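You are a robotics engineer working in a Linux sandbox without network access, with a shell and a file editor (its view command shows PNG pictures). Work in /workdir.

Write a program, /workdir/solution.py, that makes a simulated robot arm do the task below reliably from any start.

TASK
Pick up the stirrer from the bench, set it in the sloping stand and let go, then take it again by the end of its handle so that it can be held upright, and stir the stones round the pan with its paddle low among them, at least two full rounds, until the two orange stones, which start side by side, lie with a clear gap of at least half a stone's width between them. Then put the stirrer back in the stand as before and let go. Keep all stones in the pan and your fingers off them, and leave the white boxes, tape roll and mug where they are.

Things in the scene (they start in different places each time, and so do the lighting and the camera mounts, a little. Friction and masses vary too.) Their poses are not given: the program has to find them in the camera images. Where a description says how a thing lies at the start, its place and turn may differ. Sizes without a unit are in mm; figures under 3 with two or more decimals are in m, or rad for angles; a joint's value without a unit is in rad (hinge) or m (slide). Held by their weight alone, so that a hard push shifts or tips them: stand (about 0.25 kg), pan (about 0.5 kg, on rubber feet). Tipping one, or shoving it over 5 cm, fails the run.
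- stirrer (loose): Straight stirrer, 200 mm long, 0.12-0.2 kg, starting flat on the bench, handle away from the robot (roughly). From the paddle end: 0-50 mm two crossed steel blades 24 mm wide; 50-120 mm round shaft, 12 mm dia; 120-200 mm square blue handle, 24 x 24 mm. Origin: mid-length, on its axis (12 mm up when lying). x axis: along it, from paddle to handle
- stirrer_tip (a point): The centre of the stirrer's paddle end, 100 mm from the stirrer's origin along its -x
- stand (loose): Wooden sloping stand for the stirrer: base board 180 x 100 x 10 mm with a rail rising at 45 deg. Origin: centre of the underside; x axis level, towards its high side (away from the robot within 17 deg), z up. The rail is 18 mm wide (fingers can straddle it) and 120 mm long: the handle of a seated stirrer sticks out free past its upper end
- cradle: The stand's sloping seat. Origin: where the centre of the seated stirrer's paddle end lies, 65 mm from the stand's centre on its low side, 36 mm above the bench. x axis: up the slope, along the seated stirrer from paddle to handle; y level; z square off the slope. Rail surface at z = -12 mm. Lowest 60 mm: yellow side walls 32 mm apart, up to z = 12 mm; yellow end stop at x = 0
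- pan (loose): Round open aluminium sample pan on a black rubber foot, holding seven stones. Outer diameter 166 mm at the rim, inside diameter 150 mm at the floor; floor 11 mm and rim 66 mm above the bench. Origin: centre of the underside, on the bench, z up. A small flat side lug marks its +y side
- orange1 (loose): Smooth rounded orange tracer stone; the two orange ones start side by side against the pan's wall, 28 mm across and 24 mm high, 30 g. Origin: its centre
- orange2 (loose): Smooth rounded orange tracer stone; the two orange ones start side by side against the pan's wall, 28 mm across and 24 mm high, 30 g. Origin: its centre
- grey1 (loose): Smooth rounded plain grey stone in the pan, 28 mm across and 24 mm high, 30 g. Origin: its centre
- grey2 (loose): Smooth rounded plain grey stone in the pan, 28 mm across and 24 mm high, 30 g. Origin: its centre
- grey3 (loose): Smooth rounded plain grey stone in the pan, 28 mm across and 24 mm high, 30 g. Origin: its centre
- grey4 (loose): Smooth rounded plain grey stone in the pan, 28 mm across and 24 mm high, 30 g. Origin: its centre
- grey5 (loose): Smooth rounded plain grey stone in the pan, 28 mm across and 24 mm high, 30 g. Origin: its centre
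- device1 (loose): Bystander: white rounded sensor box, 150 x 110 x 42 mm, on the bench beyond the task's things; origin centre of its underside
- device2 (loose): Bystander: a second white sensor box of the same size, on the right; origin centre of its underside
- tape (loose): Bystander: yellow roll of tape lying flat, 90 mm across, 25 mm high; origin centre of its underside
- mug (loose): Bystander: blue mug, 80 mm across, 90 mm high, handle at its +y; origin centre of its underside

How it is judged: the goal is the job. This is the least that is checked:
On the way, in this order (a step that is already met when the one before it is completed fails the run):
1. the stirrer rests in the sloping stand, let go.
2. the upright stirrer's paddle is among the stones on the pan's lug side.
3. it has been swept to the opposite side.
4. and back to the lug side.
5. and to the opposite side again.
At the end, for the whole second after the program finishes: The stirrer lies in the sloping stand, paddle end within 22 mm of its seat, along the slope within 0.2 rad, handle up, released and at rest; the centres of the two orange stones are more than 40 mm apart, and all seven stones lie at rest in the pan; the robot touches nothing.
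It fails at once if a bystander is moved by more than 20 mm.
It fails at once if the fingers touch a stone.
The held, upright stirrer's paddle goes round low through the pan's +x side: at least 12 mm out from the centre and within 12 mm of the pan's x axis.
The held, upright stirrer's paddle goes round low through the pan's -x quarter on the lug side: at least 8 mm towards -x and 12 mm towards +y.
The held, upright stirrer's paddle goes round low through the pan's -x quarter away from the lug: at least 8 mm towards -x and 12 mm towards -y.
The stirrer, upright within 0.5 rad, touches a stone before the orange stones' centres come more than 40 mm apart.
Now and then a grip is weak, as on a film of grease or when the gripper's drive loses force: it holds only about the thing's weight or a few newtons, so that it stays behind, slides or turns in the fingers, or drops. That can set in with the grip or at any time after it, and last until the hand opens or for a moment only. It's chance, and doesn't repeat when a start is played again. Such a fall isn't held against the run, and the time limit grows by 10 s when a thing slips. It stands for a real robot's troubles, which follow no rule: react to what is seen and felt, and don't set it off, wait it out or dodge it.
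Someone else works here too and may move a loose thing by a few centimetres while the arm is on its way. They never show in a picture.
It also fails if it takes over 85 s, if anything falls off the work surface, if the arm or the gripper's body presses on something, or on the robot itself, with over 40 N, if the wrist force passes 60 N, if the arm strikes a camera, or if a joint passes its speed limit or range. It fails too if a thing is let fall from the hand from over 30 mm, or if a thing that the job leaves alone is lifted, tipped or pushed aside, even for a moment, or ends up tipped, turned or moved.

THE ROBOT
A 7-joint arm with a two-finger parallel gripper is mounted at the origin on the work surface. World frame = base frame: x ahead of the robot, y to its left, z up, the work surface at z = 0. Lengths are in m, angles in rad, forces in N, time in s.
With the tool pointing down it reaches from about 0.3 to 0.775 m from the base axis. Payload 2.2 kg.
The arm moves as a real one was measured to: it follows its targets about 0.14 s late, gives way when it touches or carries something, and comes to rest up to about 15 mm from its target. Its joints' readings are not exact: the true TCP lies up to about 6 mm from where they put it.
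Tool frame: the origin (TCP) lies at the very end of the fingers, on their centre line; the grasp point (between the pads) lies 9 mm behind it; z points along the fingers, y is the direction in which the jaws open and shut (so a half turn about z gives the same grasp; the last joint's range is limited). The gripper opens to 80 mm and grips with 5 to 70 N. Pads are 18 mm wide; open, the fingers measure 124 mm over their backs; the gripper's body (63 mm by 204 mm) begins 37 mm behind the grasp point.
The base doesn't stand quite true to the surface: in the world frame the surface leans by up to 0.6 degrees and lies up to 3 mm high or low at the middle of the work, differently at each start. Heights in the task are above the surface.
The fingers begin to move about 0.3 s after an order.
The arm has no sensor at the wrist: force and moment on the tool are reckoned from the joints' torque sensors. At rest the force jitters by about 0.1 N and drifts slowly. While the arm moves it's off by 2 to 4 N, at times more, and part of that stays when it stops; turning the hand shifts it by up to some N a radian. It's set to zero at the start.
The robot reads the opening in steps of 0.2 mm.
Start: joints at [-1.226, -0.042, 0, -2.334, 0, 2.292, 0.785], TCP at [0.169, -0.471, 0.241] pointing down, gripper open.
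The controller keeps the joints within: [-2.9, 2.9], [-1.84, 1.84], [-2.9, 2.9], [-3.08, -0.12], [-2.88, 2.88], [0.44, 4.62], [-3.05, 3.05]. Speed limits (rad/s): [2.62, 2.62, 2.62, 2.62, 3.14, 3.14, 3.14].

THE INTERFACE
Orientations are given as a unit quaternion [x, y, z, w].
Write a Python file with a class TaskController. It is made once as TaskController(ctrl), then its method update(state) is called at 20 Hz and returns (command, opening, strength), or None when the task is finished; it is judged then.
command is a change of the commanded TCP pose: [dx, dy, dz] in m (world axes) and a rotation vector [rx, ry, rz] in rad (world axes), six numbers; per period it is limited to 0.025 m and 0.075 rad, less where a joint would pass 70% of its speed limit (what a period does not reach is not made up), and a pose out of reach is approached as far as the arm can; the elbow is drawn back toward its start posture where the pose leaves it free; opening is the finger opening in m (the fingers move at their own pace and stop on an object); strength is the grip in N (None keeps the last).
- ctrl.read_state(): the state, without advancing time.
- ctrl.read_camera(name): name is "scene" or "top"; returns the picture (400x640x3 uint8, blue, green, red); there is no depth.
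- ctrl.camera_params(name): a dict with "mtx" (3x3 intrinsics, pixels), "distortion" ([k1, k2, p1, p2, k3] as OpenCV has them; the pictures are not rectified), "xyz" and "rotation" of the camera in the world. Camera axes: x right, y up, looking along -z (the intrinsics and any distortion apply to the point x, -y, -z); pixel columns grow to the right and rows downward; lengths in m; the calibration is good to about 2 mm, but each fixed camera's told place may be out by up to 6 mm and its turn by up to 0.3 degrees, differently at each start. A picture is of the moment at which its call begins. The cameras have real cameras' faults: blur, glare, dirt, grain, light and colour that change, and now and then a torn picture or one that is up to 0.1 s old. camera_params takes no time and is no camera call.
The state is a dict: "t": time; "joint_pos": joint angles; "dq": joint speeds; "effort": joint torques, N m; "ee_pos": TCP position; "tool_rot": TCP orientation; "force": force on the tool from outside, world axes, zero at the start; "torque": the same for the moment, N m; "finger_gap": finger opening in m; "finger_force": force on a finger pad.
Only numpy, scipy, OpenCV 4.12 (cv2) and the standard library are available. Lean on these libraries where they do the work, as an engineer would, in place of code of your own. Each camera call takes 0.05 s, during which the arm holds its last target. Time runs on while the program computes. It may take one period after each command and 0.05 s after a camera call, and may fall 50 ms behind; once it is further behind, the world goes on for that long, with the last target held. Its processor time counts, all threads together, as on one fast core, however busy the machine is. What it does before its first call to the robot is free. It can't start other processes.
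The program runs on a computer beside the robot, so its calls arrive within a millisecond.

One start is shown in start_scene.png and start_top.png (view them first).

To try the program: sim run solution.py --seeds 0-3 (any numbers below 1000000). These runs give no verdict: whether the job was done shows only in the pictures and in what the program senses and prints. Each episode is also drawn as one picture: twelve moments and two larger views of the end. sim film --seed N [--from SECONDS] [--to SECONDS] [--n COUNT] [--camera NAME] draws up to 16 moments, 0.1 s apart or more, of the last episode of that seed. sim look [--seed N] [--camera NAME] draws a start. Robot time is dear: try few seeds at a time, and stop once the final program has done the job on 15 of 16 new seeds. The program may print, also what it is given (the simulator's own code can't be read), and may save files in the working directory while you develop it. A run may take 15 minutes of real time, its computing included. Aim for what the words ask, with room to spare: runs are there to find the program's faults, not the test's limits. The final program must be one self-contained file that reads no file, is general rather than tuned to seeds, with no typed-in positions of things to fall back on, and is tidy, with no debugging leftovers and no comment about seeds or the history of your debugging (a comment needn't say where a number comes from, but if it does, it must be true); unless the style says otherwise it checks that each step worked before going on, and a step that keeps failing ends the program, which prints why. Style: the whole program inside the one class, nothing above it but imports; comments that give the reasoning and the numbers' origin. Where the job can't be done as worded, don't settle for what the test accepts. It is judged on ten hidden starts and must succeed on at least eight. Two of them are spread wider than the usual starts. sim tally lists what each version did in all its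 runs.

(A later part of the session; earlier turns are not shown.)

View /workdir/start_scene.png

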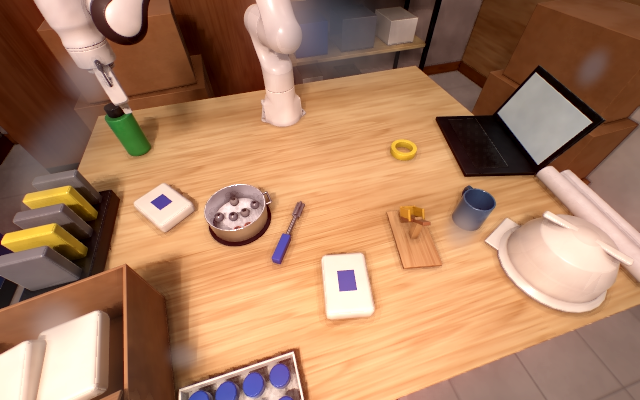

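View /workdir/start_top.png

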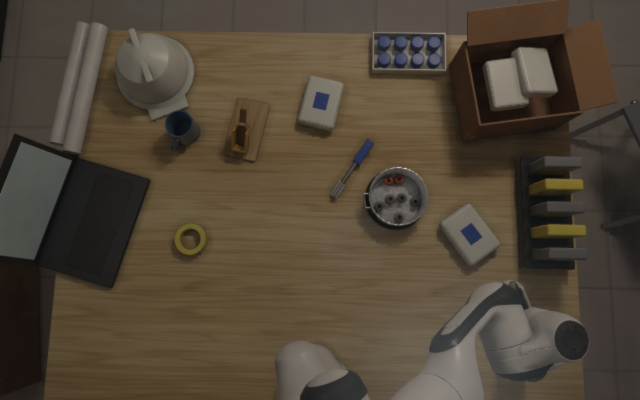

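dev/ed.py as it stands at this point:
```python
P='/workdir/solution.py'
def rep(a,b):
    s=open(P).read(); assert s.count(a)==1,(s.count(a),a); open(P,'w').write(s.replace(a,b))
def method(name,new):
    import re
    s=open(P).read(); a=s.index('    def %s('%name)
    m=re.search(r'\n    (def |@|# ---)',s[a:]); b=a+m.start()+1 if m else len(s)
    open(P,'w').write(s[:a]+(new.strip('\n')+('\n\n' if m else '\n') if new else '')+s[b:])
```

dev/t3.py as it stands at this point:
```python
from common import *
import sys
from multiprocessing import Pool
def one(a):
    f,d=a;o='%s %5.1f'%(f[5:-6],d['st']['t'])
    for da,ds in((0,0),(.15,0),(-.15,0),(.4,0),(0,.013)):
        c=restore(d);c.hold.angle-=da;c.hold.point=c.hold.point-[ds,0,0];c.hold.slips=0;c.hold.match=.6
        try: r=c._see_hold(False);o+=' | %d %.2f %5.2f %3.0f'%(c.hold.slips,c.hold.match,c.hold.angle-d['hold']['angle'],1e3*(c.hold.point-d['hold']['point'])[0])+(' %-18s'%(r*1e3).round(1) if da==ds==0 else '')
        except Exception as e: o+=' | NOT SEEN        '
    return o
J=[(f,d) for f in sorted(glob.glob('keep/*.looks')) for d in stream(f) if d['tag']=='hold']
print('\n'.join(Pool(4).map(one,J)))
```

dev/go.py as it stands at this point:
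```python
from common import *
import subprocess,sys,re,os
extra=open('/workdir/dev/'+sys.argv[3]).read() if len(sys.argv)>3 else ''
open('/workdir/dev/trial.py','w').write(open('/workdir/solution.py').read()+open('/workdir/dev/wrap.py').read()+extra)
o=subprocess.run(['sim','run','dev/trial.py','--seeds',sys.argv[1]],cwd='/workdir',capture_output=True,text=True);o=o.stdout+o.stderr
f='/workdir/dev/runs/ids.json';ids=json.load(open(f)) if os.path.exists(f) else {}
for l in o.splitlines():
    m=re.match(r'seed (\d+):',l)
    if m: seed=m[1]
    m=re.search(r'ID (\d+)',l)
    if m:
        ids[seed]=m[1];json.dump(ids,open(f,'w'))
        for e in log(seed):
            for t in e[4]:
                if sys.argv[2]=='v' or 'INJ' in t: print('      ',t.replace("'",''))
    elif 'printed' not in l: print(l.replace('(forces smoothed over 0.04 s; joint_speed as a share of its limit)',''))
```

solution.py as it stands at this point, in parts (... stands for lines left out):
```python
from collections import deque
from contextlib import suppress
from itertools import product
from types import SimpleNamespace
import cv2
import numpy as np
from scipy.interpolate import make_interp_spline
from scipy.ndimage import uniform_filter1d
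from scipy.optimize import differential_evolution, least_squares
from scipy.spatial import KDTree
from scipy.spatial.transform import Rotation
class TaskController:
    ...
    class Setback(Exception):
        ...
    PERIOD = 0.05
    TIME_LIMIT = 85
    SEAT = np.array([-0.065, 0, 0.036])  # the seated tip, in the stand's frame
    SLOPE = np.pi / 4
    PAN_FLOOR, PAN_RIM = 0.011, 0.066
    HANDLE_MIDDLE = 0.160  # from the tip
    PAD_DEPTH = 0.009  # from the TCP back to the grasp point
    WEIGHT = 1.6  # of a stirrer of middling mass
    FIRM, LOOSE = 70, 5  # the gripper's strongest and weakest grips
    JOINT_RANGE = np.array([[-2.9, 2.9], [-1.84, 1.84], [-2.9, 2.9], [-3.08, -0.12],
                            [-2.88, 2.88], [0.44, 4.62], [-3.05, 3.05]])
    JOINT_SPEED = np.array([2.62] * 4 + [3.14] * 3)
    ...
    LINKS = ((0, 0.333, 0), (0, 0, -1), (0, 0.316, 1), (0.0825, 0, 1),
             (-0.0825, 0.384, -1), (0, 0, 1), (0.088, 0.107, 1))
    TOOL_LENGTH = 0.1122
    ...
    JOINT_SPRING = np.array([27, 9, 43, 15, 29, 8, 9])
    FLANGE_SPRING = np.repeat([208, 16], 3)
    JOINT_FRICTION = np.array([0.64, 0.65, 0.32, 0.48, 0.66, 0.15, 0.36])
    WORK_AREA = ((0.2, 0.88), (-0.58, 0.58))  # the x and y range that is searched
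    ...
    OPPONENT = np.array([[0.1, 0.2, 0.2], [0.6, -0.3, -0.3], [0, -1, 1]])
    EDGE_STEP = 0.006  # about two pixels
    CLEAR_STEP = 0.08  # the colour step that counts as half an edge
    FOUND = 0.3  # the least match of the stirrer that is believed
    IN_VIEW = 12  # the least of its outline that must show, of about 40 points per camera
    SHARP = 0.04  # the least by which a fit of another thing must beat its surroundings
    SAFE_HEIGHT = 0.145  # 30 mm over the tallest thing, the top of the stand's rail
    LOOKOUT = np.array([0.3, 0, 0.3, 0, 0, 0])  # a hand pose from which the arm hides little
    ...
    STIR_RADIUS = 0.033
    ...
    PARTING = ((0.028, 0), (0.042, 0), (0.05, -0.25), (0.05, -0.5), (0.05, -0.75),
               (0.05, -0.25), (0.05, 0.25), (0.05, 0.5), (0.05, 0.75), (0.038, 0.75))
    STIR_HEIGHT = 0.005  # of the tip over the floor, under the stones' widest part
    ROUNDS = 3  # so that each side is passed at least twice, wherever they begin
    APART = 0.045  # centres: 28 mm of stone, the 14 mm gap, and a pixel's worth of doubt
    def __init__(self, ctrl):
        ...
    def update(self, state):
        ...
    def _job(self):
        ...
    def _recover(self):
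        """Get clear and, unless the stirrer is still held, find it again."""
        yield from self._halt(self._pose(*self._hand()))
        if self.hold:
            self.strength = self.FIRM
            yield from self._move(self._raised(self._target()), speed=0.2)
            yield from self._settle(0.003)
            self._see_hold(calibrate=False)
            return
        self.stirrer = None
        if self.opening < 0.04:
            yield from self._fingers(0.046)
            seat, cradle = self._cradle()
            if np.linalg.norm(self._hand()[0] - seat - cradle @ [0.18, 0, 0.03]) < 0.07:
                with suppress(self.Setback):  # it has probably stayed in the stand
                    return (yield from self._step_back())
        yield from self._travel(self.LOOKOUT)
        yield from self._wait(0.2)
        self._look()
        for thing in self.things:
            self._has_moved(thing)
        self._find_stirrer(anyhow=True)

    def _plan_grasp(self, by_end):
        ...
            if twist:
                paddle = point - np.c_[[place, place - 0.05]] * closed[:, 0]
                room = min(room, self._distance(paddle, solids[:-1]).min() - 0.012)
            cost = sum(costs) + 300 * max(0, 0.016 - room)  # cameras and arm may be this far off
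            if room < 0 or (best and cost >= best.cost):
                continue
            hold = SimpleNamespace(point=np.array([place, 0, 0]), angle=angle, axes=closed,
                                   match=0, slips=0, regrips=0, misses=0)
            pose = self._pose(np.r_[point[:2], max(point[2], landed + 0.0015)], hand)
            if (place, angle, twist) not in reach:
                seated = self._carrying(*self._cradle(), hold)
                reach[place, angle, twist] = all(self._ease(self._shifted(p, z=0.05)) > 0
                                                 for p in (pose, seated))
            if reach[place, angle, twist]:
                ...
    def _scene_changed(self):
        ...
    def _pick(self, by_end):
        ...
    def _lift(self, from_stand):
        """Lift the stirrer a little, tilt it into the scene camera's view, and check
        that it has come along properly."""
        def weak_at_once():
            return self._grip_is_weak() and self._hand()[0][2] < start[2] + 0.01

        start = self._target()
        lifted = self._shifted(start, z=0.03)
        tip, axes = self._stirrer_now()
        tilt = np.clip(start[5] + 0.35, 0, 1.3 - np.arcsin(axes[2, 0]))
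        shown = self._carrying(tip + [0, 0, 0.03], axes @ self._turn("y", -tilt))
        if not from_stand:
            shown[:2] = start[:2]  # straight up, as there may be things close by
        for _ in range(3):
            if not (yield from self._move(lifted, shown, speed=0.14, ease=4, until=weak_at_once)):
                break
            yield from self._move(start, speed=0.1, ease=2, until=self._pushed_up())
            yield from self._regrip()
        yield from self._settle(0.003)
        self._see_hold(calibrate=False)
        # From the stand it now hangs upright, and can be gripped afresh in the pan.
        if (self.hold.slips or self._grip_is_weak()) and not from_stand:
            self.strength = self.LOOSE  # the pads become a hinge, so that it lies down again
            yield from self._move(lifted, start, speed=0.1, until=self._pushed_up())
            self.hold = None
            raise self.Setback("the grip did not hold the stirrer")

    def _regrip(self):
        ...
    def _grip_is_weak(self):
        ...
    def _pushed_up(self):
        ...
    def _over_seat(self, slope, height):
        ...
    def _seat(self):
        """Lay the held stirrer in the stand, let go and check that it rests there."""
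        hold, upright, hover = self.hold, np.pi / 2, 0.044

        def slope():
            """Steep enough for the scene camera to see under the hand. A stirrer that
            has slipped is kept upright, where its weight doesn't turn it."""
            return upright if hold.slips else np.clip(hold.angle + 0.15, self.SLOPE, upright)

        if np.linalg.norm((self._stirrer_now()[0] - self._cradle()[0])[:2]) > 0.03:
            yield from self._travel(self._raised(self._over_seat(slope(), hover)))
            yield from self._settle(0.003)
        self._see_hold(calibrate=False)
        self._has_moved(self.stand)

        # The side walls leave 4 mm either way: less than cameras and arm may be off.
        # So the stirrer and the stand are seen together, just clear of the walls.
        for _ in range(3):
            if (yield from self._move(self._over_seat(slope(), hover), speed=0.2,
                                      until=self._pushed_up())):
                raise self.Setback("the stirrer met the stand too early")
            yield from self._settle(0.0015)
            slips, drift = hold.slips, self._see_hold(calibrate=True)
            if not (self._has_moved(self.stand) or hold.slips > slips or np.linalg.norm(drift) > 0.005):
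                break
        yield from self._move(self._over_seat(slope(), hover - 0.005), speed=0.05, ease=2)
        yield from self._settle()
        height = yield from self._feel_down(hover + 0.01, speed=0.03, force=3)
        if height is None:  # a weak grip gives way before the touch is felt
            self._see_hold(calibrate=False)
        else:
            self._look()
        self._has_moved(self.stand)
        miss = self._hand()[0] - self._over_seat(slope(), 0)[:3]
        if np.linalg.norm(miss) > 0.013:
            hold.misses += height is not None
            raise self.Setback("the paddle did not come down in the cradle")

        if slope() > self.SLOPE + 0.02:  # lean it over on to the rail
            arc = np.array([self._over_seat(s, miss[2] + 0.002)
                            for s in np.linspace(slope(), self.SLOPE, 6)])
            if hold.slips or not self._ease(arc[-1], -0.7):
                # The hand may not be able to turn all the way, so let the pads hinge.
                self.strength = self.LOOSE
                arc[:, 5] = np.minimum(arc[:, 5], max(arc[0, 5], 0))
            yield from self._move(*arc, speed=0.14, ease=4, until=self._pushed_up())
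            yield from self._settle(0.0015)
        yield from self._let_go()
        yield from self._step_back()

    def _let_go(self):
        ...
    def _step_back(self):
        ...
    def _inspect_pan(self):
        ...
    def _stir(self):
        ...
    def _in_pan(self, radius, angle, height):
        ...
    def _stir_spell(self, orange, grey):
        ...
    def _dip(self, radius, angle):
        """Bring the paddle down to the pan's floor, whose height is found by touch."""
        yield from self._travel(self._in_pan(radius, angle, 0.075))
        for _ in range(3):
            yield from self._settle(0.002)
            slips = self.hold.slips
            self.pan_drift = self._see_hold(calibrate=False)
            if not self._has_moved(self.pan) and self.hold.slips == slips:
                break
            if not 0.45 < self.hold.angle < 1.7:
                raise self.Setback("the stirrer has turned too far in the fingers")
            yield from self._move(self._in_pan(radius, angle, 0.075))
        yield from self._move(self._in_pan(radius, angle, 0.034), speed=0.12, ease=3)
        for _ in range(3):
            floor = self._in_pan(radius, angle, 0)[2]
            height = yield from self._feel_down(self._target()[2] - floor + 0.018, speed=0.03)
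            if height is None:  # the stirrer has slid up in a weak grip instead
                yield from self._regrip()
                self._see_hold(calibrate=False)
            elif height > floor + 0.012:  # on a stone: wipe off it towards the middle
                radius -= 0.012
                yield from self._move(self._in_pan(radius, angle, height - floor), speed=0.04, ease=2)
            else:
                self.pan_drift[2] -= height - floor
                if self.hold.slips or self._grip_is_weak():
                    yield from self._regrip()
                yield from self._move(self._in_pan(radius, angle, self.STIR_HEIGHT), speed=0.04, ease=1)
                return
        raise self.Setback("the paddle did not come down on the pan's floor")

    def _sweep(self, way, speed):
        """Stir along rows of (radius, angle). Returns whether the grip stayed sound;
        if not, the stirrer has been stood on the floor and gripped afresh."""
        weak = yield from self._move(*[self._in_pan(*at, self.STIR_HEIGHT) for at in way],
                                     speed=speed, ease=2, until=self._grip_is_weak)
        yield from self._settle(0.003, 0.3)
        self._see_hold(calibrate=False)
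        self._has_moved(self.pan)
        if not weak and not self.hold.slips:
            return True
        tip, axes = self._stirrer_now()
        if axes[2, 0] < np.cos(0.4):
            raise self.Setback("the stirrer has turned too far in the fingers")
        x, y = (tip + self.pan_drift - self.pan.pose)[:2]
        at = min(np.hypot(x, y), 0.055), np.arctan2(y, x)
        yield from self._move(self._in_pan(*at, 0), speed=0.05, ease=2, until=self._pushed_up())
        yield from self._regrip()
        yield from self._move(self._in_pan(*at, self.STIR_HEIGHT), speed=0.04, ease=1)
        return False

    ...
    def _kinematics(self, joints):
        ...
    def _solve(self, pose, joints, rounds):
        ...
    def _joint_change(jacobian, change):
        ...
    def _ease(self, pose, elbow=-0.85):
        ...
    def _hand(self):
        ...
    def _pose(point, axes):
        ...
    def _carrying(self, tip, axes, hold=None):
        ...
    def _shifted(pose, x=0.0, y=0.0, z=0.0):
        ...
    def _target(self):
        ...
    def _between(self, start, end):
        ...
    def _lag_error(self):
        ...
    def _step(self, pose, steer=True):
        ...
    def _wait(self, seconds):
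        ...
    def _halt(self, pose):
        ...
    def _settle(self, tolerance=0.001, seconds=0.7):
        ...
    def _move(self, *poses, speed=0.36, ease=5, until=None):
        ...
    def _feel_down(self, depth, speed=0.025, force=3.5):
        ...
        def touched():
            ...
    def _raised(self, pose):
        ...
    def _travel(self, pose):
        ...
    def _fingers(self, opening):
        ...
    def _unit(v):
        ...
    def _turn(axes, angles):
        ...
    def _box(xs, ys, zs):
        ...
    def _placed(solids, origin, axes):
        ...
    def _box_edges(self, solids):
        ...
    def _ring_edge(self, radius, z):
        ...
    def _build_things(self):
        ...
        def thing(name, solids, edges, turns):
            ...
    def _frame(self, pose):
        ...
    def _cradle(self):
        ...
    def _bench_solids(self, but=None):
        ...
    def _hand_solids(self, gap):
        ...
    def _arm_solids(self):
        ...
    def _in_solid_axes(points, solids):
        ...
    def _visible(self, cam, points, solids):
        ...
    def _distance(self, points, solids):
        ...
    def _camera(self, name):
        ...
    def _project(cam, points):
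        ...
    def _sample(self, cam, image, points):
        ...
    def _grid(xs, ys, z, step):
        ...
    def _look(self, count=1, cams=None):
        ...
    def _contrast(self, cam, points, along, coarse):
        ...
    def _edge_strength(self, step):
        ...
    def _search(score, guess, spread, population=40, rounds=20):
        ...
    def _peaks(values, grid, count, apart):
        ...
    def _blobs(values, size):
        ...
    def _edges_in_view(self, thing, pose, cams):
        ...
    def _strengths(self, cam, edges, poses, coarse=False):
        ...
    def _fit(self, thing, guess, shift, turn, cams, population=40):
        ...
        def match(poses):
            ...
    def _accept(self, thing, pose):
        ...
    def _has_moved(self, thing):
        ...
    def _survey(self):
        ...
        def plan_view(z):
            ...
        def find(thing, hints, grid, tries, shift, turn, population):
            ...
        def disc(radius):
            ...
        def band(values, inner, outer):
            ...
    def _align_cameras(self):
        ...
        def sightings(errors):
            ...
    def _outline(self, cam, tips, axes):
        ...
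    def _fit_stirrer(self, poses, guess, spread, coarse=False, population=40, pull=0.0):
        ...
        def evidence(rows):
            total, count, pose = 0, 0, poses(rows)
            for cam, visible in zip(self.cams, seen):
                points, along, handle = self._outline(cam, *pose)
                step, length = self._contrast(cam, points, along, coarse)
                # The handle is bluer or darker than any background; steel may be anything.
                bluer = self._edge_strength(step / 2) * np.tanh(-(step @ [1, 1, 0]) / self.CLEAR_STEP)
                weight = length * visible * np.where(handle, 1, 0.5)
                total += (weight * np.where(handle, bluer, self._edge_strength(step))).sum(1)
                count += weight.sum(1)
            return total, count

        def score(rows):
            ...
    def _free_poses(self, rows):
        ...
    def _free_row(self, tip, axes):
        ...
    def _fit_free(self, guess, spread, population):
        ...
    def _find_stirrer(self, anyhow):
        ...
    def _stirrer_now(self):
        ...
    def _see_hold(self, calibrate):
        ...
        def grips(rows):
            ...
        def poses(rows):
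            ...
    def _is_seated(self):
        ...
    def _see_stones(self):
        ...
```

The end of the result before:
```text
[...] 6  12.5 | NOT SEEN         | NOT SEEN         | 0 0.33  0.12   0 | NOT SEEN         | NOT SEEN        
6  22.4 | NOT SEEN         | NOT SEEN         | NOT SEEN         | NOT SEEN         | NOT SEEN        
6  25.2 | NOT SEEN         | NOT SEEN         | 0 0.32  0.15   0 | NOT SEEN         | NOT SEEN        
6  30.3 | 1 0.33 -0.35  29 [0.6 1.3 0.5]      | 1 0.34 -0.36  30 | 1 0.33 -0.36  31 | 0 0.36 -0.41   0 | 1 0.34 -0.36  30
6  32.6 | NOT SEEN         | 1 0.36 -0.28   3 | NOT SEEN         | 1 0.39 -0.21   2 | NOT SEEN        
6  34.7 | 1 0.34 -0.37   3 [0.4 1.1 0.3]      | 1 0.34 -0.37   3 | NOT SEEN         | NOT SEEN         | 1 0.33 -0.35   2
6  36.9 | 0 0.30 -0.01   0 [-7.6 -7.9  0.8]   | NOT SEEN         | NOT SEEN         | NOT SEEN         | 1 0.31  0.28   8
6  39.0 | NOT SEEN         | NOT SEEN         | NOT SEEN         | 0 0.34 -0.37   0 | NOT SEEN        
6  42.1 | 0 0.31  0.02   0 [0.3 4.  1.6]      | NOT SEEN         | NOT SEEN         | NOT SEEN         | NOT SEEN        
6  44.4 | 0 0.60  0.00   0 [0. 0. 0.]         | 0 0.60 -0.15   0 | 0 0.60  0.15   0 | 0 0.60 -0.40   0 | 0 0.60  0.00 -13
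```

```bash
cd /workdir/dev; python3 - <<'E'
from ed import *
rep("np.tanh(-(step @ [1, 1, 0]) / self.CLEAR_STEP)","np.tanh(step @ [1, -1, 0] / self.CLEAR_STEP)")
E
OMP_NUM_THREADS=1 python3 t3.py
```

```text
2   9.2 | 0 0.57  0.01   0 [-0.5 -2.1  0.6]   | 0 0.53 -0.15   0 | 0 0.57  0.13   0 | 1 0.57  0.11   2 | 0 0.53  0.01 -13
2  11.0 | 0 0.59 -0.01   0 [ 0.5 -0.  -0.7]   | 0 0.57 -0.11   0 | 1 0.61 -0.05  -2 | 1 0.61 -0.05  -0 | 0 0.57  0.00 -13
2  12.4 | 0 0.62  0.00   0 [-0.1  0.   0.1]   | 1 0.63 -0.00  -1 | 0 0.54  0.12   0 | 1 0.63 -0.00  -0 | 0 0.60  0.00 -13
2  14.9 | 0 0.63 -0.00   0 [ 0.3 -0.3 -0.4]   | 1 0.60 -0.05   1 | 0 0.57  0.15   0 | 1 0.63 -0.02  -0 | 0 0.60 -0.00 -13
2  22.2 | 0 0.65  0.01   0 [-2.8  1.6  2.9]   | 1 0.66  0.01  -6 | 1 0.66  0.02  -6 | 1 0.66  0.02  -5 | 0 0.67  0.01 -13
2  25.3 | 0 0.63  0.01   0 [-1.2  1.3  0.1]   | 1 0.63  0.03  -0 | 1 0.63  0.03   1 | 1 0.64  0.03   1 | 0 0.60  0.01 -13
2  33.6 | 0 0.62 -0.00   0 [-2.4 -0.6  0.2]   | 1 0.62  0.02  -2 | 1 0.62  0.02  -1 | 1 0.62  0.02  -0 | 0 0.62  0.02 -13
2  37.6 | 0 0.58  0.02   0 [-1.8  0.1  0.6]   | 1 0.61  0.05  -2 | 1 0.61  0.05  -1 | 1 0.61  0.05  -2 | 0 0.58  0.02 -13
2  42.3 | 0 0.59  0.01   0 [-1.8  0.4  0.7]   | 1 0.60  0.06  -3 | 0 0.54  0.12   0 | 1 0.60  0.02  -2 | 0 0.58  0.00 -13
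2  45.7 | 0 0.61 -0.00   0 [-1.7 -0.4  0.4]   | 1 0.60  0.01  -1 | 1 0.60  0.00  -1 | 1 0.61  0.00  -0 | 0 0.60  0.01 -13
2  48.7 | 0 0.60 -0.01   0 [-2.3 -0.7  0.3]   | 1 0.61 -0.05  -2 | 1 0.61 -0.01  -1 | 1 0.61 -0.05  -2 | 0 0.60 -0.01 -13
2  53.1 | 0 0.58  0.00   0 [-2.5 -0.4  1.3]   | 1 0.58  0.01  -2 | 1 0.58  0.01  -2 | 1 0.58  0.01  -3 | 0 0.55 -0.00 -13
2  56.5 | 0 0.59 -0.00   0 [-2.6 -1.1  0.6]   | 1 0.59 -0.02  -2 | 1 0.60 -0.06  -3 | 1 0.59 -0.05  -0 | 0 0.57  0.00 -13
2  59.8 | 0 0.60 -0.00   0 [-1.9 -1.4  1.9]   | 0 0.56 -0.12   0 | 1 0.60 -0.00  -1 | 1 0.61 -0.04   0 | 0 0.60  0.01 -13
2  62.7 | 0 0.59 -0.00   0 [-3.3 -0.5  0.8]   | 0 0.56 -0.12   0 | 1 0.60 -0.08  -0 | 1 0.60 -0.07   1 | 0 0.57 -0.01 -13
3   9.6 | 0 0.59  0.01   0 [-1.2 -3.9  0.1]   | 1 0.58  0.01   1 | 1 0.58  0.01   1 | 1 0.58  0.02   1 | 0 0.54  0.01 -13
3  11.3 | 0 0.65 -0.00   0 [-0.2  0.1 -0.6]   | 1 0.65 -0.00  -0 | 1 0.65 -0.00   0 | 1 0.65 -0.00   0 | 0 0.61  0.00 -13
3  12.7 | 0 0.63 -0.00   0 [ 0.6 -0.8  0.8]   | 0 0.55 -0.13   0 | 1 0.63 -0.00   1 | 1 0.63 -0.00  -0 | 0 0.61  0.01 -13
3  34.8 | 0 0.62  0.00   0 [-0.6 -1.8 -1.3]   | 1 0.60  0.01   0 | 0 0.54  0.15   0 | 1 0.60  0.01   0 | 0 0.56  0.01 -13
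3  36.2 | 0 0.55 -0.01   0 [ 0.5 -0.  -0.2]   | 1 0.55 -0.00  -1 | 1 0.55 -0.01  -1 | 0 0.37 -0.39   0 | 0 0.56 -0.00 -13
3  37.6 | 0 0.61  0.00   0 [0.6 0.2 1.3]      | 1 0.61  0.00   0 | 1 0.61  0.00  -1 | 1 0.61  0.00  -2 | 0 0.61  0.00 -13
3  47.5 | 0 0.65 -0.01   0 [-2.3  0.2  2.2]   | 1 0.66 -0.02  -3 | 1 0.67 -0.02  -3 | 1 0.67 -0.01  -2 | 0 0.66 -0.01 -13
3  51.1 | 0 0.61 -0.00   0 [-7.   5.4  5.3]   | 1 0.51 -0.02 -13 | 1 0.50 -0.02 -14 | 1 0.50 -0.02 -12 | 0 0.60 -0.01 -13
3  56.4 | 0 0.49 -0.00   0 [-4.1  5.5  6.2]   | 0 0.44 -0.13   0 | 1 0.48 -0.02 -14 | 1 0.48 -0.02 -12 | 0 0.51  0.01 -13
3  58.6 | 0 0.53  0.00   0 [-5.5  5.8  7.7]   | 0 0.49 -0.14   0 | 1 0.46 -0.13 -18 | 1 0.46 -0.13 -18 | 0 0.56  0.00 -13
3  60.8 | 0 0.55  0.00   0 [-6.6  5.9  4.8]   | 0 0.45 -0.11   0 | 1 0.48 -0.01 -16 | 1 0.43 -0.08 -20 | 0 0.56  0.01 -13
3  63.0 | 0 0.59 -0.01   0 [-6.5  4.2  4.2]   | 0 0.44 -0.13   0 | 1 0.48 -0.01 -19 | 1 0.48 -0.01 -19 | 0 0.59  0.00 -13
3  65.2 | 0 0.49 -0.00   0 [-6.2  4.2  5.2]   | 0 0.43 -0.12   0 | 1 0.46 -0.04 -21 | 1 0.46 -0.04 -18 | 0 0.52  0.01 -13
3  69.4 | 0 0.64  0.00   0 [-0.3  0.5 -0.4]   | 1 0.64  0.00   0 | 1 0.64  0.00   1 | 1 0.64  0.00   0 | 0 0.57  0.01 -13
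3  71.7 | 0 0.56  0.01   0 [1.7 1.5 2.3]      | 1 0.57  0.03  -4 | 1 0.57  0.03  -4 | 1 0.57  0.02  -4 | 0 0.55  0.02 -13
4   9.0 | 0 0.47  0.01   0 [-1.3 -1.2  0.5]   | 1 0.48  0.00  -1 | 1 0.48  0.00   0 | 1 0.48  0.01   1 | 0 0.45  0.01 -13
4  11.1 | 0 0.55  0.02   0 [-3.6  0.7  1.6]   | 1 0.55  0.03   1 | 1 0.55  0.03   1 | 1 0.55  0.03   0 | 1 0.55  0.03   0
4  12.6 | 0 0.53  0.01   0 [0.8 0.7 1.8]      | 0 0.48 -0.13   0 | 0 0.48  0.15   0 | 1 0.53  0.02  -3 | 0 0.51  0.02 -13
4  13.4 | 0 0.51  0.01   0 [-0.1  0.4  1.2]   | 0 0.48 -0.14   0 | 0 0.49  0.12   0 | 1 0.52  0.04  -1 | 0 0.50  0.01 -13
4  24.7 | 0 0.61  0.01   0 [-2.7  1.4  0.1]   | 1 0.61  0.02   2 | 1 0.61  0.02   2 | 1 0.61  0.02   1 | 0 0.60  0.01 -13
4  25.9 | NOT SEEN         | NOT SEEN         | NOT SEEN         | NOT SEEN         | NOT SEEN        
5   9.4 | 0 0.65  0.00   0 [-1.1 -3.6 -0.7]   | 1 0.65  0.00   3 | 0 0.57  0.14   0 | 1 0.65  0.00   3 | 1 0.65 -0.00   3
5  11.3 | 0 0.65  0.00   0 [-1.  -0.2 -1.1]   | 1 0.65 -0.03   0 | 1 0.65 -0.03   1 | 1 0.66 -0.04   0 | 0 0.61 -0.02 -13
5  12.7 | 0 0.67 -0.00   0 [0.1 0.1 0.2]      | 1 0.66 -0.03  -0 | 0 0.62  0.12   0 | 1 0.66 -0.01  -1 | 0 0.63 -0.00 -13
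5  22.6 | 0 0.65 -0.01   0 [-2.3  1.7  2.4]   | 0 0.63 -0.13   0 | 1 0.65 -0.00  11 | 1 0.65 -0.00  12 | 0 0.65  0.00 -13
5  25.5 | 0 0.68  0.01   0 [-1.1 -0.6 -1.1]   | 0 0.63 -0.14   0 | 0 0.60  0.13   0 | 1 0.63 -0.10  -0 | 0 0.66  0.02 -13
5  31.0 | 0 0.66  0.00   0 [-2.  -1.  -1.4]   | 0 0.61 -0.14   0 | 0 0.52  0.15   0 | 0 0.57 -0.40   0 | 0 0.64  0.01 -13
5  33.2 | 0 0.67  0.01   0 [-2.  -0.9 -2.5]   | 0 0.60 -0.11   0 | 0 0.61  0.14   0 | 0 0.55 -0.39   0 | 0 0.67  0.02 -13
5  35.4 | 0 0.67  0.01   0 [-3.9 -1.5  1.7]   | 0 0.62 -0.13   0 | 0 0.61  0.15   0 | 0 0.56 -0.40   0 | 0 0.66  0.01 -13
5  37.5 | 0 0.67 -0.01   0 [-2.8 -0.9 -0.6]   | 0 0.65 -0.13   0 | 0 0.62  0.13   0 | 0 0.57 -0.39   0 | 0 0.66  0.01 -13
5  39.7 | 0 0.68  0.00   0 [-1.7 -0.8 -2.2]   | 0 0.63 -0.13   0 | 1 0.64 -0.05  -3 | 0 0.58 -0.40   0 | 0 0.66  0.01 -13
5  42.8 | 0 0.64 -0.01   0 [ 0.   0.4 -0.6]   | 0 0.63 -0.13   0 | 1 0.65 -0.03  -3 | 1 0.65 -0.04  -2 | 0 0.64  0.00 -13
5  45.0 | 0 0.60  0.00   0 [0. 0. 0.]         | 0 0.60 -0.15   0 | 0 0.60  0.15   0 | 0 0.60 -0.40   0 | 0 0.60  0.00 -13
6   9.0 | 0 0.48  0.00   0 [-2.1  0.4  1. ]   | 1 0.49  0.03   0 | 1 0.49  0.01   0 | 1 0.49  0.02  -0 | 0 0.46  0.00 -13
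6  10.9 | 0 0.53  0.00   0 [ 0.8 -0.4 -1.4]   | 1 0.51  0.00   0 | 1 0.53  0.00  -0 | 1 0.53  0.00  -0 | 0 0.50 -0.00 -13
6  12.5 | 0 0.55 -0.00   0 [0.7 0.1 0. ]      | 1 0.54  0.03  -2 | 0 0.49  0.12   0 | 1 0.54  0.03  -2 | 0 0.54  0.00 -13
6  22.4 | 0 0.59  0.00   0 [-1.4  1.   2.3]   | 1 0.59  0.02   4 | 1 0.59  0.02   6 | 1 0.59  0.02   6 | 0 0.59  0.01 -13
6  25.2 | 0 0.63 -0.00   0 [-1.1  2.4  1.5]   | 1 0.63 -0.00  -3 | 1 0.63 -0.00  -3 | 1 0.63 -0.00  -4 | 0 0.63  0.00 -13
6  30.3 | 0 0.51 -0.01   0 [1.  2.  1.4]      | 1 0.52 -0.01  -2 | 1 0.52 -0.01  -2 | 1 0.52 -0.01  -4 | 0 0.50 -0.00 -13
6  32.6 | 0 0.60 -0.01   0 [-1.3  1.4  1.1]   | 1 0.59 -0.01  -3 | 1 0.59 -0.01  -3 | 1 0.59 -0.01  -3 | 0 0.59 -0.01 -13
6  34.7 | 0 0.59  0.01   0 [-1.1  1.3  1. ]   | 1 0.59  0.01  -3 | 1 0.59  0.01  -3 | 1 0.59  0.01  -2 | 0 0.60  0.01 -13
6  36.9 | 0 0.56 -0.00   0 [1.  1.2 1.5]      | 1 0.56 -0.01  -2 | 1 0.56 -0.00  -2 | 1 0.56 -0.00  -3 | 0 0.55  0.01 -13
6  39.0 | 0 0.55  0.01   0 [-1.6  0.4 -0.4]   | 1 0.56  0.01   1 | 1 0.55  0.01  -1 | 1 0.55  0.01   0 | 0 0.55  0.01 -13
6  42.1 | 0 0.61  0.00   0 [0.1 0.3 0.5]      | 0 0.62 -0.13   0 | 1 0.62 -0.06  -3 | 1 0.62 -0.06  -4 | 0 0.60  0.00 -13
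6  44.4 | 0 0.60  0.00   0 [0. 0. 0.]         | 0 0.60 -0.15   0 | 0 0.60  0.15   0 | 0 0.60 -0.40   0 | 0 0.60  0.00 -13
```

```bash
cd /workdir/dev; python3 - <<'E'
from ed import *
method('_see_hold','''
    def _see_hold(self, doubt, drift=(0, 0, 0), calibrate=False):
        """Look at the held stirrer, and note in self.hold if it has slipped. Returns
        how far from its reported place the hand is seen, which should be within
        doubt of drift. With calibrate, that is taken into self.offset."""
        self._look()
        point, hand = self._hand()
        hold = self.hold

        def grips(rows):
            # A hand that is off now was as far off when it closed on the stirrer.
            return hold.point + (calibrate * rows[:, :3] @ hold.axes + rows[:, 3:6]) * [1, 0, 1]

        def poses(rows):
            """Rows are the hand's shift, the shift of the grip, and the swing about it."""
            axes = hand @ self._turn("y", -hold.angle - rows[:, 6:])
            return point + rows[:, :3] - np.einsum("kij,kj->ki", axes, grips(rows)), axes

        row, match, count = self._fit_stirrer(poses, [*drift, 0, 0, 0, 0],
                                              [doubt] * 3 + [0, 0, 0, 0.05], pull=1.5)
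        # It may have slid outwards, or swung about the pads as far as hanging down.
        axes = self._stirrer_now()[1]
        swing = np.arctan2(axes[2, 2], axes[2, 0]) / 2
        far = self._fit_stirrer(poses, [*drift, 0.01, 0, 0, swing],
                                [0, 0, 0, 0.04, 0, 0.01, abs(swing) + 0.7], True, 500)[0]
        far, far_match, far_count = self._fit_stirrer(
            poses, far, [0.004] * 3 + [0.008, 0, 0.005, 0.1], pull=0.3)
        if far_match > match + 0.04 and (far_match - 0.2) * far_count > (match - 0.2) * count + 0.5:
            row, match, count = far, far_match, far_count
            if count >= self.IN_VIEW and (abs(row[6]) > 0.1 or abs(row[3]) > 0.008):
                hold.slips += 1
        if count < self.IN_VIEW:
            return np.array(drift, float)
        if match < self.FOUND:
            raise self.Setback("the stirrer is not seen in the hand")
        hold.point, hold.angle = grips(row[None])[0], hold.angle + row[6]
        self.offset += calibrate * row[:3]
        return row[:3]
''')
rep("match=0, slips=0","slips=0")
rep("slips, drift = hold.slips, self._see_hold(calibrate=True)","slips, drift = hold.slips, self._see_hold(0.01, calibrate=True)")
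rep('''        yield from self._settle(0.003, 0.3)
        self._see_hold(calibrate=False)''','''        yield from self._settle(0.002, 0.5)
        self._see_hold(0.006, self.pan_drift)''')
rep('''touch is felt
            self._see_hold(calibrate=False)''','''touch is felt
            self._see_hold(0.004)''')
rep('''                yield from self._regrip()
                self._see_hold(calibrate=False)''','''                yield from self._regrip()
                self._see_hold(0.004, self.pan_drift)''')
s=open(P).read().replace("self._see_hold(calibrate=False)","self._see_hold(0.01)");open(P,'w').write(s)
rep('''                self.pan_drift[2] -= height - floor
''','''                # The scene camera alone can't tell distance, so the error lies along its ray.
                ray = self.scene.eye - self._hand()[0]
                self.pan_drift -= (height - floor) * ray / ray[2] * [0.7, 0.7, 1]
''')
s=open('go.py').read()
s=s.replace("extra=open('/workdir/dev/'+sys.argv[3]).read() if len(sys.argv)>3 else ''","""extra='';T='trial.py'
if len(sys.argv)>3:
    T='trial_fault%s.py'%sys.argv[1];extra='''    KIND,WHERE,NTH=%s
    n=0;on=0
    def inject(s,r,w):
        if w.startswith(s.WHERE.lstrip('2')) and s.stirred==(s.WHERE[0]=='2'):
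            s.n+=1
            if s.n==s.NTH: s.on=1;s.p('INJECT',s.KIND,w)
        if s.on and s.KIND=='weak':
            if r[1]>.03: s.on=0
            return r[0],r[1],5
        if s.on:
            s.on=(s.on+1)%%8
            return r[0],.04,r[2]
        return r
'''%sys.argv[3]""").replace("'/workdir/dev/trial.py'","'/workdir/dev/'+T").replace("'dev/trial.py'","'dev/'+T").replace("ids[seed]=m[1]","ids=json.load(open(f));ids[seed]=m[1]")
open('go.py','w').write(s)
E
(python3 go.py 7 v "'weak','seat/travel',8" > o7 &  python3 go.py 8 v "'drop','seat/travel',8" > o8 & python3 go.py 9 v "'weak','stir/stir_spell/sweep',70" > o9 &  python3 go.py 10 v "'drop','stir/stir_spell/sweep',70" > o10; wait); cat o7 o8 o9 o10 | cut -c1-170
```

```text
seed 7: ran (59.45 s, 3.85 s of it while the program computed)
  peaks : {'wrist_N': 6.24, 'joint_speed': 0.57}
       0.3 seated False [-103.1 -190.1   69.1] [-0.061  0.784 -0.148] [0.70/83, 0.66/83, 0.34/87, 0.31/59]
       0.3 grasp [ 0.545 -0.011  0.012 -0.318  0.     0.25 ] 0.136 ang 0.25 0.06 cost 0.0 [0.70/83, 0.66/83, 0.34/87, 0.31/59]
       6.9 felt 0.0144 None
       9.3 hold drift [-2.7 -3.4  0.1] slips 0 pt [135.3   0.   -0.8] ang 0.253 fits [0.64/26, 0.46/61, 0.62/32] off [ 0.   0.  -3.5]
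       9.8 INJECT weak seat/travel/move
       11.0 hold drift [-1.7  0.6  0.3] slips 0 pt [139.5   0.   -0.1] ang 0.338 fits [0.59/38, 0.52/74, 0.68/37] off [ 0.   0.  -3.5]
       12.5 hold drift [-1.  -2.8 -1.2] slips 1 pt [142.3   0.    1.6] ang 0.445 fits [0.59/34, 0.50/72, 0.67/36] off [-1.  -2.8 -4.7]
       15.4 hold drift [-4.   3.   2.1] slips 1 pt [137.6   0.    3.8] ang 0.431 fits [0.65/47, 0.66/68, 0.65/49] off [-5.   0.2 -2.6]
       16.6 hold drift [-0.2  0.3 -0.3] slips 1 pt [137.2   0.    3.5] ang 0.427 fits [0.64/48, 0.65/68, 0.63/52] off [-5.2  0.6 -2.9]
       19.3 felt 0.175 [0.579 0.198 0.038]
       22.7 seated True [-1.4 -0.6  4.8] [-0.01   0.071 -0.012] [0.66/40]
       22.7 seated True [-1.4 -0.6  4.8] [-0.01   0.071 -0.012] [0.66/40]
       22.7 grasp [ 0.697  0.175  0.158 -0.178  0.     0.335] 0.182 ang 1.05 0.06 cost 0.1 [0.66/40]
       29.0 hold drift [-2.7 -2.7  0.5] slips 0 pt [181.6   0.   -0.6] ang 1.052 fits [0.71/29, 0.40/69, 0.70/29] off [-5.2  0.6 -2.9]
       29.0 orange ([[-12.0, 54.0], [-34.0, 42.0]], 25)
       32.1 hold drift [-3.3 -2.7  1.7] slips 0 pt [181.6   0.   -0.6] ang 1.045 fits [0.71/33, 0.57/66, 0.70/33] off [-5.2  0.6 -2.9]
       34.2 felt 0.1903 [ 0.58  -0.247  0.009]
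       37.6 hold drift [-3.3 -2.3  2.2] slips 0 pt [181.6   0.   -0.6] ang 1.029 fits [0.71/32, 0.56/64, 0.72/32] off [-5.2  0.6 -2.9]
       40.1 hold drift [-2.7 -3.3  1.9] slips 0 pt [181.6   0.   -0.6] ang 1.038 fits [0.70/31, 0.55/64, 0.71/27] off [-5.2  0.6 -2.9]
       42.1 hold drift [-2.8 -2.   1.7] slips 0 pt [181.6   0.   -0.6] ang 1.041 fits [0.67/31, 0.55/64, 0.70/31] off [-5.2  0.6 -2.9]
       44.5 hold drift [-3.2 -2.8  1.4] slips 0 pt [181.6   0.   -0.6] ang 1.031 fits [0.68/32, 0.57/64, 0.68/32] off [-5.2  0.6 -2.9]
       46.6 hold drift [-2.8 -2.   1.9] slips 0 pt [181.6   0.   -0.6] ang 1.033 fits [0.69/32, 0.57/64, 0.69/33] off [-5.2  0.6 -2.9]
       50.0 orange ([[2.0, 60.0], [-54.0, 24.0]], 67)
       50.1 hold drift [-1.8 -3.2 -1.8] slips 0 pt [181.6   0.   -0.6] ang 1.033 fits [0.72/36, 0.52/70, 0.72/36] off [-5.2  0.6 -2.9]
       51.9 hold drift [-2.1 -1.2 -1.4] slips 0 pt [179.3   0.   -0.4] ang 1.032 fits [0.67/29, 0.40/70, 0.67/31] off [-7.3 -0.7 -4.2]
       54.5 felt 0.2036 [0.571 0.199 0.037]
       58.0 seated True [ 0.8 -0.4 -1.3] [ 0.076  0.035 -0.002] [0.66/40]
       58.0 seated True [ 0.8 -0.4 -1.3] [ 0.076  0.035 -0.002] [0.66/40]
       58.0 orange ([[2.0, 60.0], [-54.0, 24.0]], 67)
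       58.0 END
       58.1 orange ([[2.0, 60.0], [-54.0, 24.0]], 67)
    END 58.1 orange ([[2.0, 60.0], [-54.0, 24.0]], 67) | moved [0, 0, 0, 0, 0] | 58.0 seated True [ 0.8 -0.4 -1.3] [ 0.076  0.035 -0.002] ['0.66/40']
seed 7 drawn, picture: /workdir/pics/film_39_7.png
1 run
seed 8: ran (77.69 s, 5.44 s of it while the program computed)
  peaks : {'wrist_N': 7.77, 'joint_speed': 0.54}; upsets: ['stirrer was moved 16 mm at 2.8 s']
       0.3 seated False [ -6.1 219.4 -27.9] [-0.237  0.761 -0.571] [0.70/84, 0.66/84, 0.26/86, 0.24/60]
       0.3 grasp [ 0.514 -0.136  0.012 -0.431  0.     0.25 ] 0.136 ang 0.25 0.06 cost 0.0 [0.70/84, 0.66/84, 0.26/86, 0.24/60]
       3.4 grasp [ 0.522 -0.122  0.012 -0.43   0.     0.25 ] 0.136 ang 0.25 0.06 cost 0.0 [0.18/41, 0.40/83, 0.61/40]
       6.7 felt 0.0123 None
       9.1 hold drift [-1.1 -3.3  0.2] slips 0 pt [135.4   0.   -0.7] ang 0.251 fits [0.61/26, 0.43/70, 0.62/26] off [ 0.   0.  -1.4]
       9.6 INJECT drop seat/travel/move
       13.3 seated False [ 12.6 128.1 -44. ] [-0.644  0.852 -0.305] [0.69/84, 0.61/84, 0.26/87, 0.23/60, 0.70/86, 0.66/85, 0.65/81, 0.58/82]
       13.3 grasp [ 0.589 -0.221  0.023 -0.352 -0.328  0.249] 0.168 ang 0.27 0.06 cost 1.3 [0.69/84, 0.61/84, 0.26/87, 0.23/60, 0.70/86, 0.66/85, 0.65/81, 0.58/82]
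       18.9 felt 0.0235 None
       21.1 hold drift [-1.4 -4.  -0.2] slips 1 pt [167.7   0.    4.9] ang 0.428 fits [0.45/9, 0.36/66, 0.51/13] off [ 0.   0.  -2.9]
       26.0 seated False [ 12.3 124.6 -42.3] [-0.655  0.853 -0.298] [0.68/84, 0.61/84, 0.26/86, 0.24/59, 0.70/86, 0.66/85, 0.68/86, 0.62/86]
       26.0 grasp [ 0.588 -0.225  0.024 -0.35  -0.34   0.249] 0.168 ang 0.27 0.06 cost 1.5 [0.68/84, 0.61/84, 0.26/86, 0.24/59, 0.70/86, 0.66/85, 0.68/86, 0.62/86]
       31.7 felt 0.0222 None
       34.0 hold drift [0. 0. 0.] slips 0 pt [167.8   0.    4.2] ang 0.274 fits [0.48/9, 0.36/66, 0.54/10] off [ 0.   0.  -2.8]
       36.3 hold drift [-2.8 -3.  -2.2] slips 0 pt [167.8   0.    4.2] ang 0.285 fits [0.39/29, 0.33/66, 0.30/44] off [ 0.   0.  -2.8]
       37.5 hold drift [-0.2 -0.8 -3.1] slips 0 pt [167.8   0.    1. ] ang 0.285 fits [0.50/23, 0.32/66, 0.27/34] off [-0.2 -0.8 -5.9]
       40.4 felt 0.1523 [ 0.415 -0.297  0.033]
       41.9 seated True [0.7 7.3 1.1] [-0.053  0.038 -0.054] [0.54/33]
       41.9 seated True [0.7 7.3 1.1] [-0.053  0.038 -0.054] [0.54/33]
       41.9 grasp [ 0.544 -0.278  0.161  0.097  0.     0.402] 0.182 ang 1.15 0.06 cost 0.0 [0.54/33]
       46.0 INJ regrip 
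       46.7 INJ regripped 69.94432210922241 0.023544
       48.4 hold drift [-1.9 -0.5 -1.6] slips 0 pt [182.1   0.    0.8] ang 1.155 fits [0.59/32, 0.39/71, 0.38/41] off [-0.2 -0.8 -5.9]
       48.4 orange ([[26.0, -48.0], [44.0, -30.0]], 25)
       51.3 hold drift [1.6 6.2 2.5] slips 0 pt [182.1   0.    0.8] ang 1.156 fits [0.57/33, 0.42/66, 0.58/33] off [-0.2 -0.8 -5.9]
       53.4 felt 0.189 [0.558 0.146 0.007]
       56.6 hold drift [3.2 4.3 2.9] slips 0 pt [182.1   0.    0.8] ang 1.143 fits [0.54/28, 0.39/65, 0.55/29] off [-0.2 -0.8 -5.9]
       56.6 MOVED pan [ 0.4 -7.5  0. ]
       58.8 hold drift [2.8 5.1 3.5] slips 0 pt [182.1   0.    0.8] ang 1.137 fits [0.59/32, 0.40/64, 0.58/35] off [-0.2 -0.8 -5.9]
       61.0 hold drift [2.7 5.1 3.2] slips 0 pt [182.1   0.    0.8] ang 1.138 fits [0.59/32, 0.39/64, 0.57/36] off [-0.2 -0.8 -5.9]
       63.2 hold drift [2.8 4.4 2.3] slips 0 pt [182.1   0.    0.8] ang 1.138 fits [0.58/32, 0.42/65, 0.59/33] off [-0.2 -0.8 -5.9]
       65.3 hold drift [2.8 4.7 3. ] slips 0 pt [182.1   0.    0.8] ang 1.136 fits [0.54/31, 0.39/65, 0.55/32] off [-0.2 -0.8 -5.9]
       68.3 orange ([[6.0, -62.0], [54.0, 22.0]], 97)
       68.4 hold drift [-1.3  0.9  1.4] slips 0 pt [182.1   0.    0.8] ang 1.159 fits [0.68/37, 0.59/68, 0.66/44] off [-0.2 -0.8 -5.9]
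       70.0 hold drift [-0.1  0.9 -0.4] slips 0 pt [181.8   0.    0.5] ang 1.162 fits [0.63/31, 0.37/71, 0.43/34] off [-0.3  0.1 -6.3]
       72.6 felt 0.2107 [ 0.421 -0.297  0.035]
       76.2 seated True [ 1.6 -2.4 -2.4] [-0.026  0.019 -0.016] [0.57/32]
       76.2 seated True [ 1.6 -2.4 -2.4] [-0.026  0.019 -0.016] [0.57/32]
       76.2 orange ([[4.0, -64.0], [56.0, 20.0]], 99)
       76.2 END
       76.4 orange ([[4.0, -64.0], [56.0, 20.0]], 99)
    10.6 s: the stirrer slipped out of the fingers; trying again.
    22.9 s: the grip did not hold the stirrer; trying again.
    END 76.4 orange ([[4.0, -64.0], [56.0, 20.0]], 99) | moved [0, 8, 0, 0, 0] | 76.2 seated True [ 1.6 -2.4 -2.4] [-0.026  0.019 -0.016] ['0.57/32']
seed 8 drawn, picture: /workdir/pics/film_37_8.png
1 run
seed 9: ran (58.23 s, 3.88 s of it while the program computed)
  peaks : {'wrist_N': 6.34, 'joint_speed': 0.52}; upsets: ['stirrer was moved 22 mm at 3.1 s']
       0.3 seated False [ -80.6 -238.4   46.7] [-0.204  0.767 -0.492] [0.64/83, 0.59/83, 0.26/86, 0.28/56]
       0.3 grasp [ 0.542  0.011  0.012 -0.357  0.     0.25 ] 0.136 ang 0.25 0.06 cost 0.0 [0.64/83, 0.59/83, 0.26/86, 0.28/56]
       3.8 grasp [ 0.521  0.001  0.012 -0.353  0.     0.25 ] 0.136 ang 0.25 0.06 cost 0.0 [0.11/40, 0.36/83, 0.61/39]
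       6.9 felt 0.0119 None
       9.3 hold drift [-1.  -1.5  0.6] slips 0 pt [135.9   0.   -1. ] ang 0.258 fits [0.57/27, 0.47/60, 0.58/30] off [ 0.   0.  -0.9]
       11.3 hold drift [-0.6 -0.5  1.1] slips 0 pt [135.9   0.   -1. ] ang 0.251 fits [0.62/43, 0.48/80, 0.63/43] off [ 0.   0.  -0.9]
       12.8 hold drift [-2.5 -2.5  2.4] slips 0 pt [134.5   0.    1.4] ang 0.249 fits [0.64/41, 0.49/79, 0.65/43] off [-2.5 -2.5  1.4]
       15.2 felt 0.13 [0.467 0.309 0.034]
       16.9 MOVED stand [4.  1.9 0.8]
       16.9 seated True [0.6 3.1 2.5] [-0.004  0.06  -0.029] [0.65/45]
       16.9 seated True [0.6 3.1 2.5] [-0.004  0.06  -0.029] [0.65/45]
       16.9 grasp [ 0.602  0.331  0.159  0.137 -0.     0.425] 0.182 ang 1.15 0.06 cost 0.0 [0.65/45]
       23.4 hold drift [-0.9 -0.7 -0.2] slips 0 pt [181.3   0.   -0.4] ang 1.132 fits [0.62/31, 0.44/73, 0.62/32] off [-2.5 -2.5  1.4]
       23.4 orange ([[-54.0, 14.0], [-38.0, 40.0]], 31)
       26.8 hold drift [-3.9  6.5 -2.5] slips 0 pt [181.3   0.   -0.4] ang 1.154 fits [0.54/34, 0.39/67, 0.52/35] off [-2.5 -2.5  1.4]
       28.8 felt 0.1961 [ 0.536 -0.346  0.015]
       32.0 hold drift [-6.2  5.  -4. ] slips 0 pt [181.3   0.   -0.4] ang 1.164 fits [0.51/34, 0.35/67, 0.53/33] off [-2.5 -2.5  1.4]
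       32.7 INJECT weak stir/stir_spell/sweep/move
       33.2 hold drift [-5.8  6.2 -3. ] slips 0 pt [181.3   0.   -0.4] ang 1.169 fits [0.53/32, 0.33/67, 0.54/33] off [-2.5 -2.5  1.4]
       33.6 INJ regrip 
       34.4 INJ regripped 69.65760525337828 0.023544
       37.2 hold drift [-7.6  8.5 -3.7] slips 0 pt [181.3   0.   -0.4] ang 1.168 fits [0.48/31, 0.38/66, 0.50/31] off [-2.5 -2.5  1.4]
       39.5 hold drift [-8.4  8.5 -2.6] slips 0 pt [181.3   0.   -0.4] ang 1.172 fits [0.55/32, 0.32/68, 0.56/32] off [-2.5 -2.5  1.4]
       41.8 hold drift [-7.6  7.8 -2.8] slips 0 pt [181.3   0.   -0.4] ang 1.174 fits [0.45/32, 0.29/67, 0.47/32] off [-2.5 -2.5  1.4]
       43.9 hold drift [-8.4  8.4 -2.2] slips 0 pt [181.3   0.   -0.4] ang 1.174 fits [0.52/32, 0.41/66, 0.54/31] off [-2.5 -2.5  1.4]
       47.3 orange ([[-48.0, -42.0], [-32.0, 50.0]], 93)
       47.4 hold drift [-3.4 -3.  -0.7] slips 0 pt [181.3   0.   -0.4] ang 1.166 fits [0.64/37, 0.46/70, 0.64/37] off [-2.5 -2.5  1.4]
       49.1 hold drift [-1.3 -4.1 -3. ] slips 0 pt [178.    0.   -1.4] ang 1.154 fits [0.57/32, 0.40/73, 0.59/32] off [-3.8 -6.5 -1.5]
       50.1 hold drift [-2.8  1.2 -1.4] slips 0 pt [175.1   0.   -0.7] ang 1.161 fits [0.57/32, 0.45/73, 0.58/32] off [-6.6 -5.3 -3. ]
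       52.5 felt 0.2088 [0.478 0.312 0.04 ]
       56.7 seated True [0.2 3.8 6.1] [ 0.058  0.103 -0.024] [0.66/46]
       56.7 seated True [0.2 3.8 6.1] [ 0.058  0.103 -0.024] [0.66/46]
       56.7 orange ([[-46.0, -42.0], [-32.0, 50.0]], 93)
       56.7 END
       56.9 orange ([[-48.0, -42.0], [-32.0, 50.0]], 93)
    END 56.9 orange ([[-48.0, -42.0], [-32.0, 50.0]], 93) | moved [4, 0, 0, 0, 0] | 56.7 seated True [0.2 3.8 6.1] [ 0.058  0.103 -0.024] ['0.66/46']
seed 9 drawn, picture: /workdir/pics/film_38_9.png
1 run
seed 10: ran (58.27 s, 3.92 s of it while the program computed)
  peaks : {'wrist_N': 16.86, 'joint_speed': 0.5}
       0.3 seated False [ -64.7 -277.8   30.8] [-0.006  0.785 -0.014] [0.64/83, 0.60/83, 0.23/86, 0.26/59]
       0.3 grasp [ 0.51  -0.006  0.012 -0.28   0.     0.25 ] 0.136 ang 0.25 0.06 cost 0.0 [0.64/83, 0.60/83, 0.23/86, 0.26/59]
       6.8 felt 0.0142 None
       9.2 hold drift [-2.2 -0.3  3. ] slips 0 pt [135.4   0.   -0.9] ang 0.241 fits [0.54/28, 0.43/65, 0.54/33] off [ 0.   0.  -3.3]
       11.2 hold drift [ 0.   0.4 -1.3] slips 0 pt [135.4   0.   -0.9] ang 0.242 fits [0.61/36, 0.50/72, 0.60/40] off [ 0.   0.  -3.3]
       12.7 hold drift [ 0.2 -1.   0.9] slips 0 pt [135.9   0.    0. ] ang 0.242 fits [0.64/35, 0.50/70, 0.62/40] off [ 0.2 -1.  -2.4]
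       15.5 felt 0.1313 [0.52  0.282 0.035]
       17.1 seated True [3.1 1.3 0.9] [ 0.099  0.071 -0.019] [0.61/41]
       17.1 seated True [3.1 1.3 0.9] [ 0.099  0.071 -0.019] [0.61/41]
       17.1 grasp [ 0.651  0.244  0.158 -0.286  0.     0.437] 0.182 ang 1.15 0.06 cost 0.0 [0.61/41]
       23.3 hold drift [-2.4 -0.5  2.5] slips 0 pt [181.5   0.   -0.3] ang 1.150 fits [0.61/28, 0.51/68, 0.60/29] off [ 0.2 -1.  -2.4]
       23.3 orange ([[-14.0, 54.0], [-38.0, 40.0]], 28)
       26.4 hold drift [-4.1  1.6  2.6] slips 0 pt [181.5   0.   -0.3] ang 1.139 fits [0.61/34, 0.48/64, 0.61/34] off [ 0.2 -1.  -2.4]
       28.6 felt 0.1899 [ 0.547 -0.226  0.008]
       31.9 hold drift [-5.2  2.2  3.8] slips 0 pt [181.5   0.   -0.3] ang 1.153 fits [0.62/28, 0.52/62, 0.61/34] off [ 0.2 -1.  -2.4]
       32.5 INJECT drop stir/stir_spell/sweep/move
       33.2 hold drift [-4.4 -3.4  3.6] slips 0 pt [181.5   0.   -0.3] ang 1.146 fits [0.49/34, 0.38/63, 0.52/36] off [ 0.2 -1.  -2.4]
       33.6 INJ regrip 
       34.3 INJ regripped 69.98464796706685 0.02268
       37.0 hold drift [-4.7 -2.9  4.1] slips 0 pt [181.5   0.   -0.3] ang 1.142 fits [0.34/27, 0.35/73, 0.35/40] off [ 0.2 -1.  -2.4]
       39.1 hold drift [-4.9 -0.8  3.3] slips 0 pt [174.8   0.   -6.6] ang 1.077 fits [0.39/27, 0.43/63, 0.58/25] off [ 0.2 -1.  -2.4]
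       41.7 hold drift [-3.7 -0.4  2.3] slips 0 pt [174.8   0.   -6.6] ang 1.079 fits [0.58/26, 0.49/63, 0.59/25] off [ 0.2 -1.  -2.4]
       43.8 hold drift [-4.1 -1.4  2.6] slips 0 pt [174.8   0.   -6.6] ang 1.072 fits [0.31/24, 0.31/72, 0.26/33] off [ 0.2 -1.  -2.4]
       47.8 orange ([[2.0, 64.0], [-60.0, 10.0]], 82)
       47.9 hold drift [-4.  -5.2 -4.1] slips 0 pt [174.8   0.   -6.6] ang 1.061 fits [0.58/33, 0.43/69, 0.61/31] off [ 0.2 -1.  -2.4]
       47.9 MOVED stand [ 4.  -0.3 -0.2]
       49.9 hold drift [-8.3 -4.9 -4.9] slips 0 pt [166.6   0.   -6. ] ang 1.071 fits [0.58/25, 0.30/70, 0.49/25] off [-8.1 -5.9 -7.2]
       51.3 hold drift [-3.   0.6 -1.8] slips 0 pt [163.1   0.   -5.3] ang 1.093 fits [0.59/25, 0.40/69, 0.60/26] off [-11.1  -5.3  -9. ]
       53.0 felt 0.2073 [0.53  0.28  0.054]
       56.8 seated True [0.3 7.3 2.9] [ 0.058  0.039 -0.014] [0.61/43]
       56.8 seated True [0.3 7.3 2.9] [ 0.058  0.039 -0.014] [0.61/43]
       56.8 orange ([[2.0, 64.0], [-60.0, 10.0]], 82)
       56.8 END
       57.0 orange ([[2.0, 64.0], [-60.0, 10.0]], 82)
    END 57.0 orange ([[2.0, 64.0], [-60.0, 10.0]], 82) | moved [4, 0, 0, 0, 0] | 56.8 seated True [0.3 7.3 2.9] [ 0.058  0.039 -0.014] ['0.61/43']
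seed 10 drawn, picture: /workdir/pics/film_36_10.png
1 run
```

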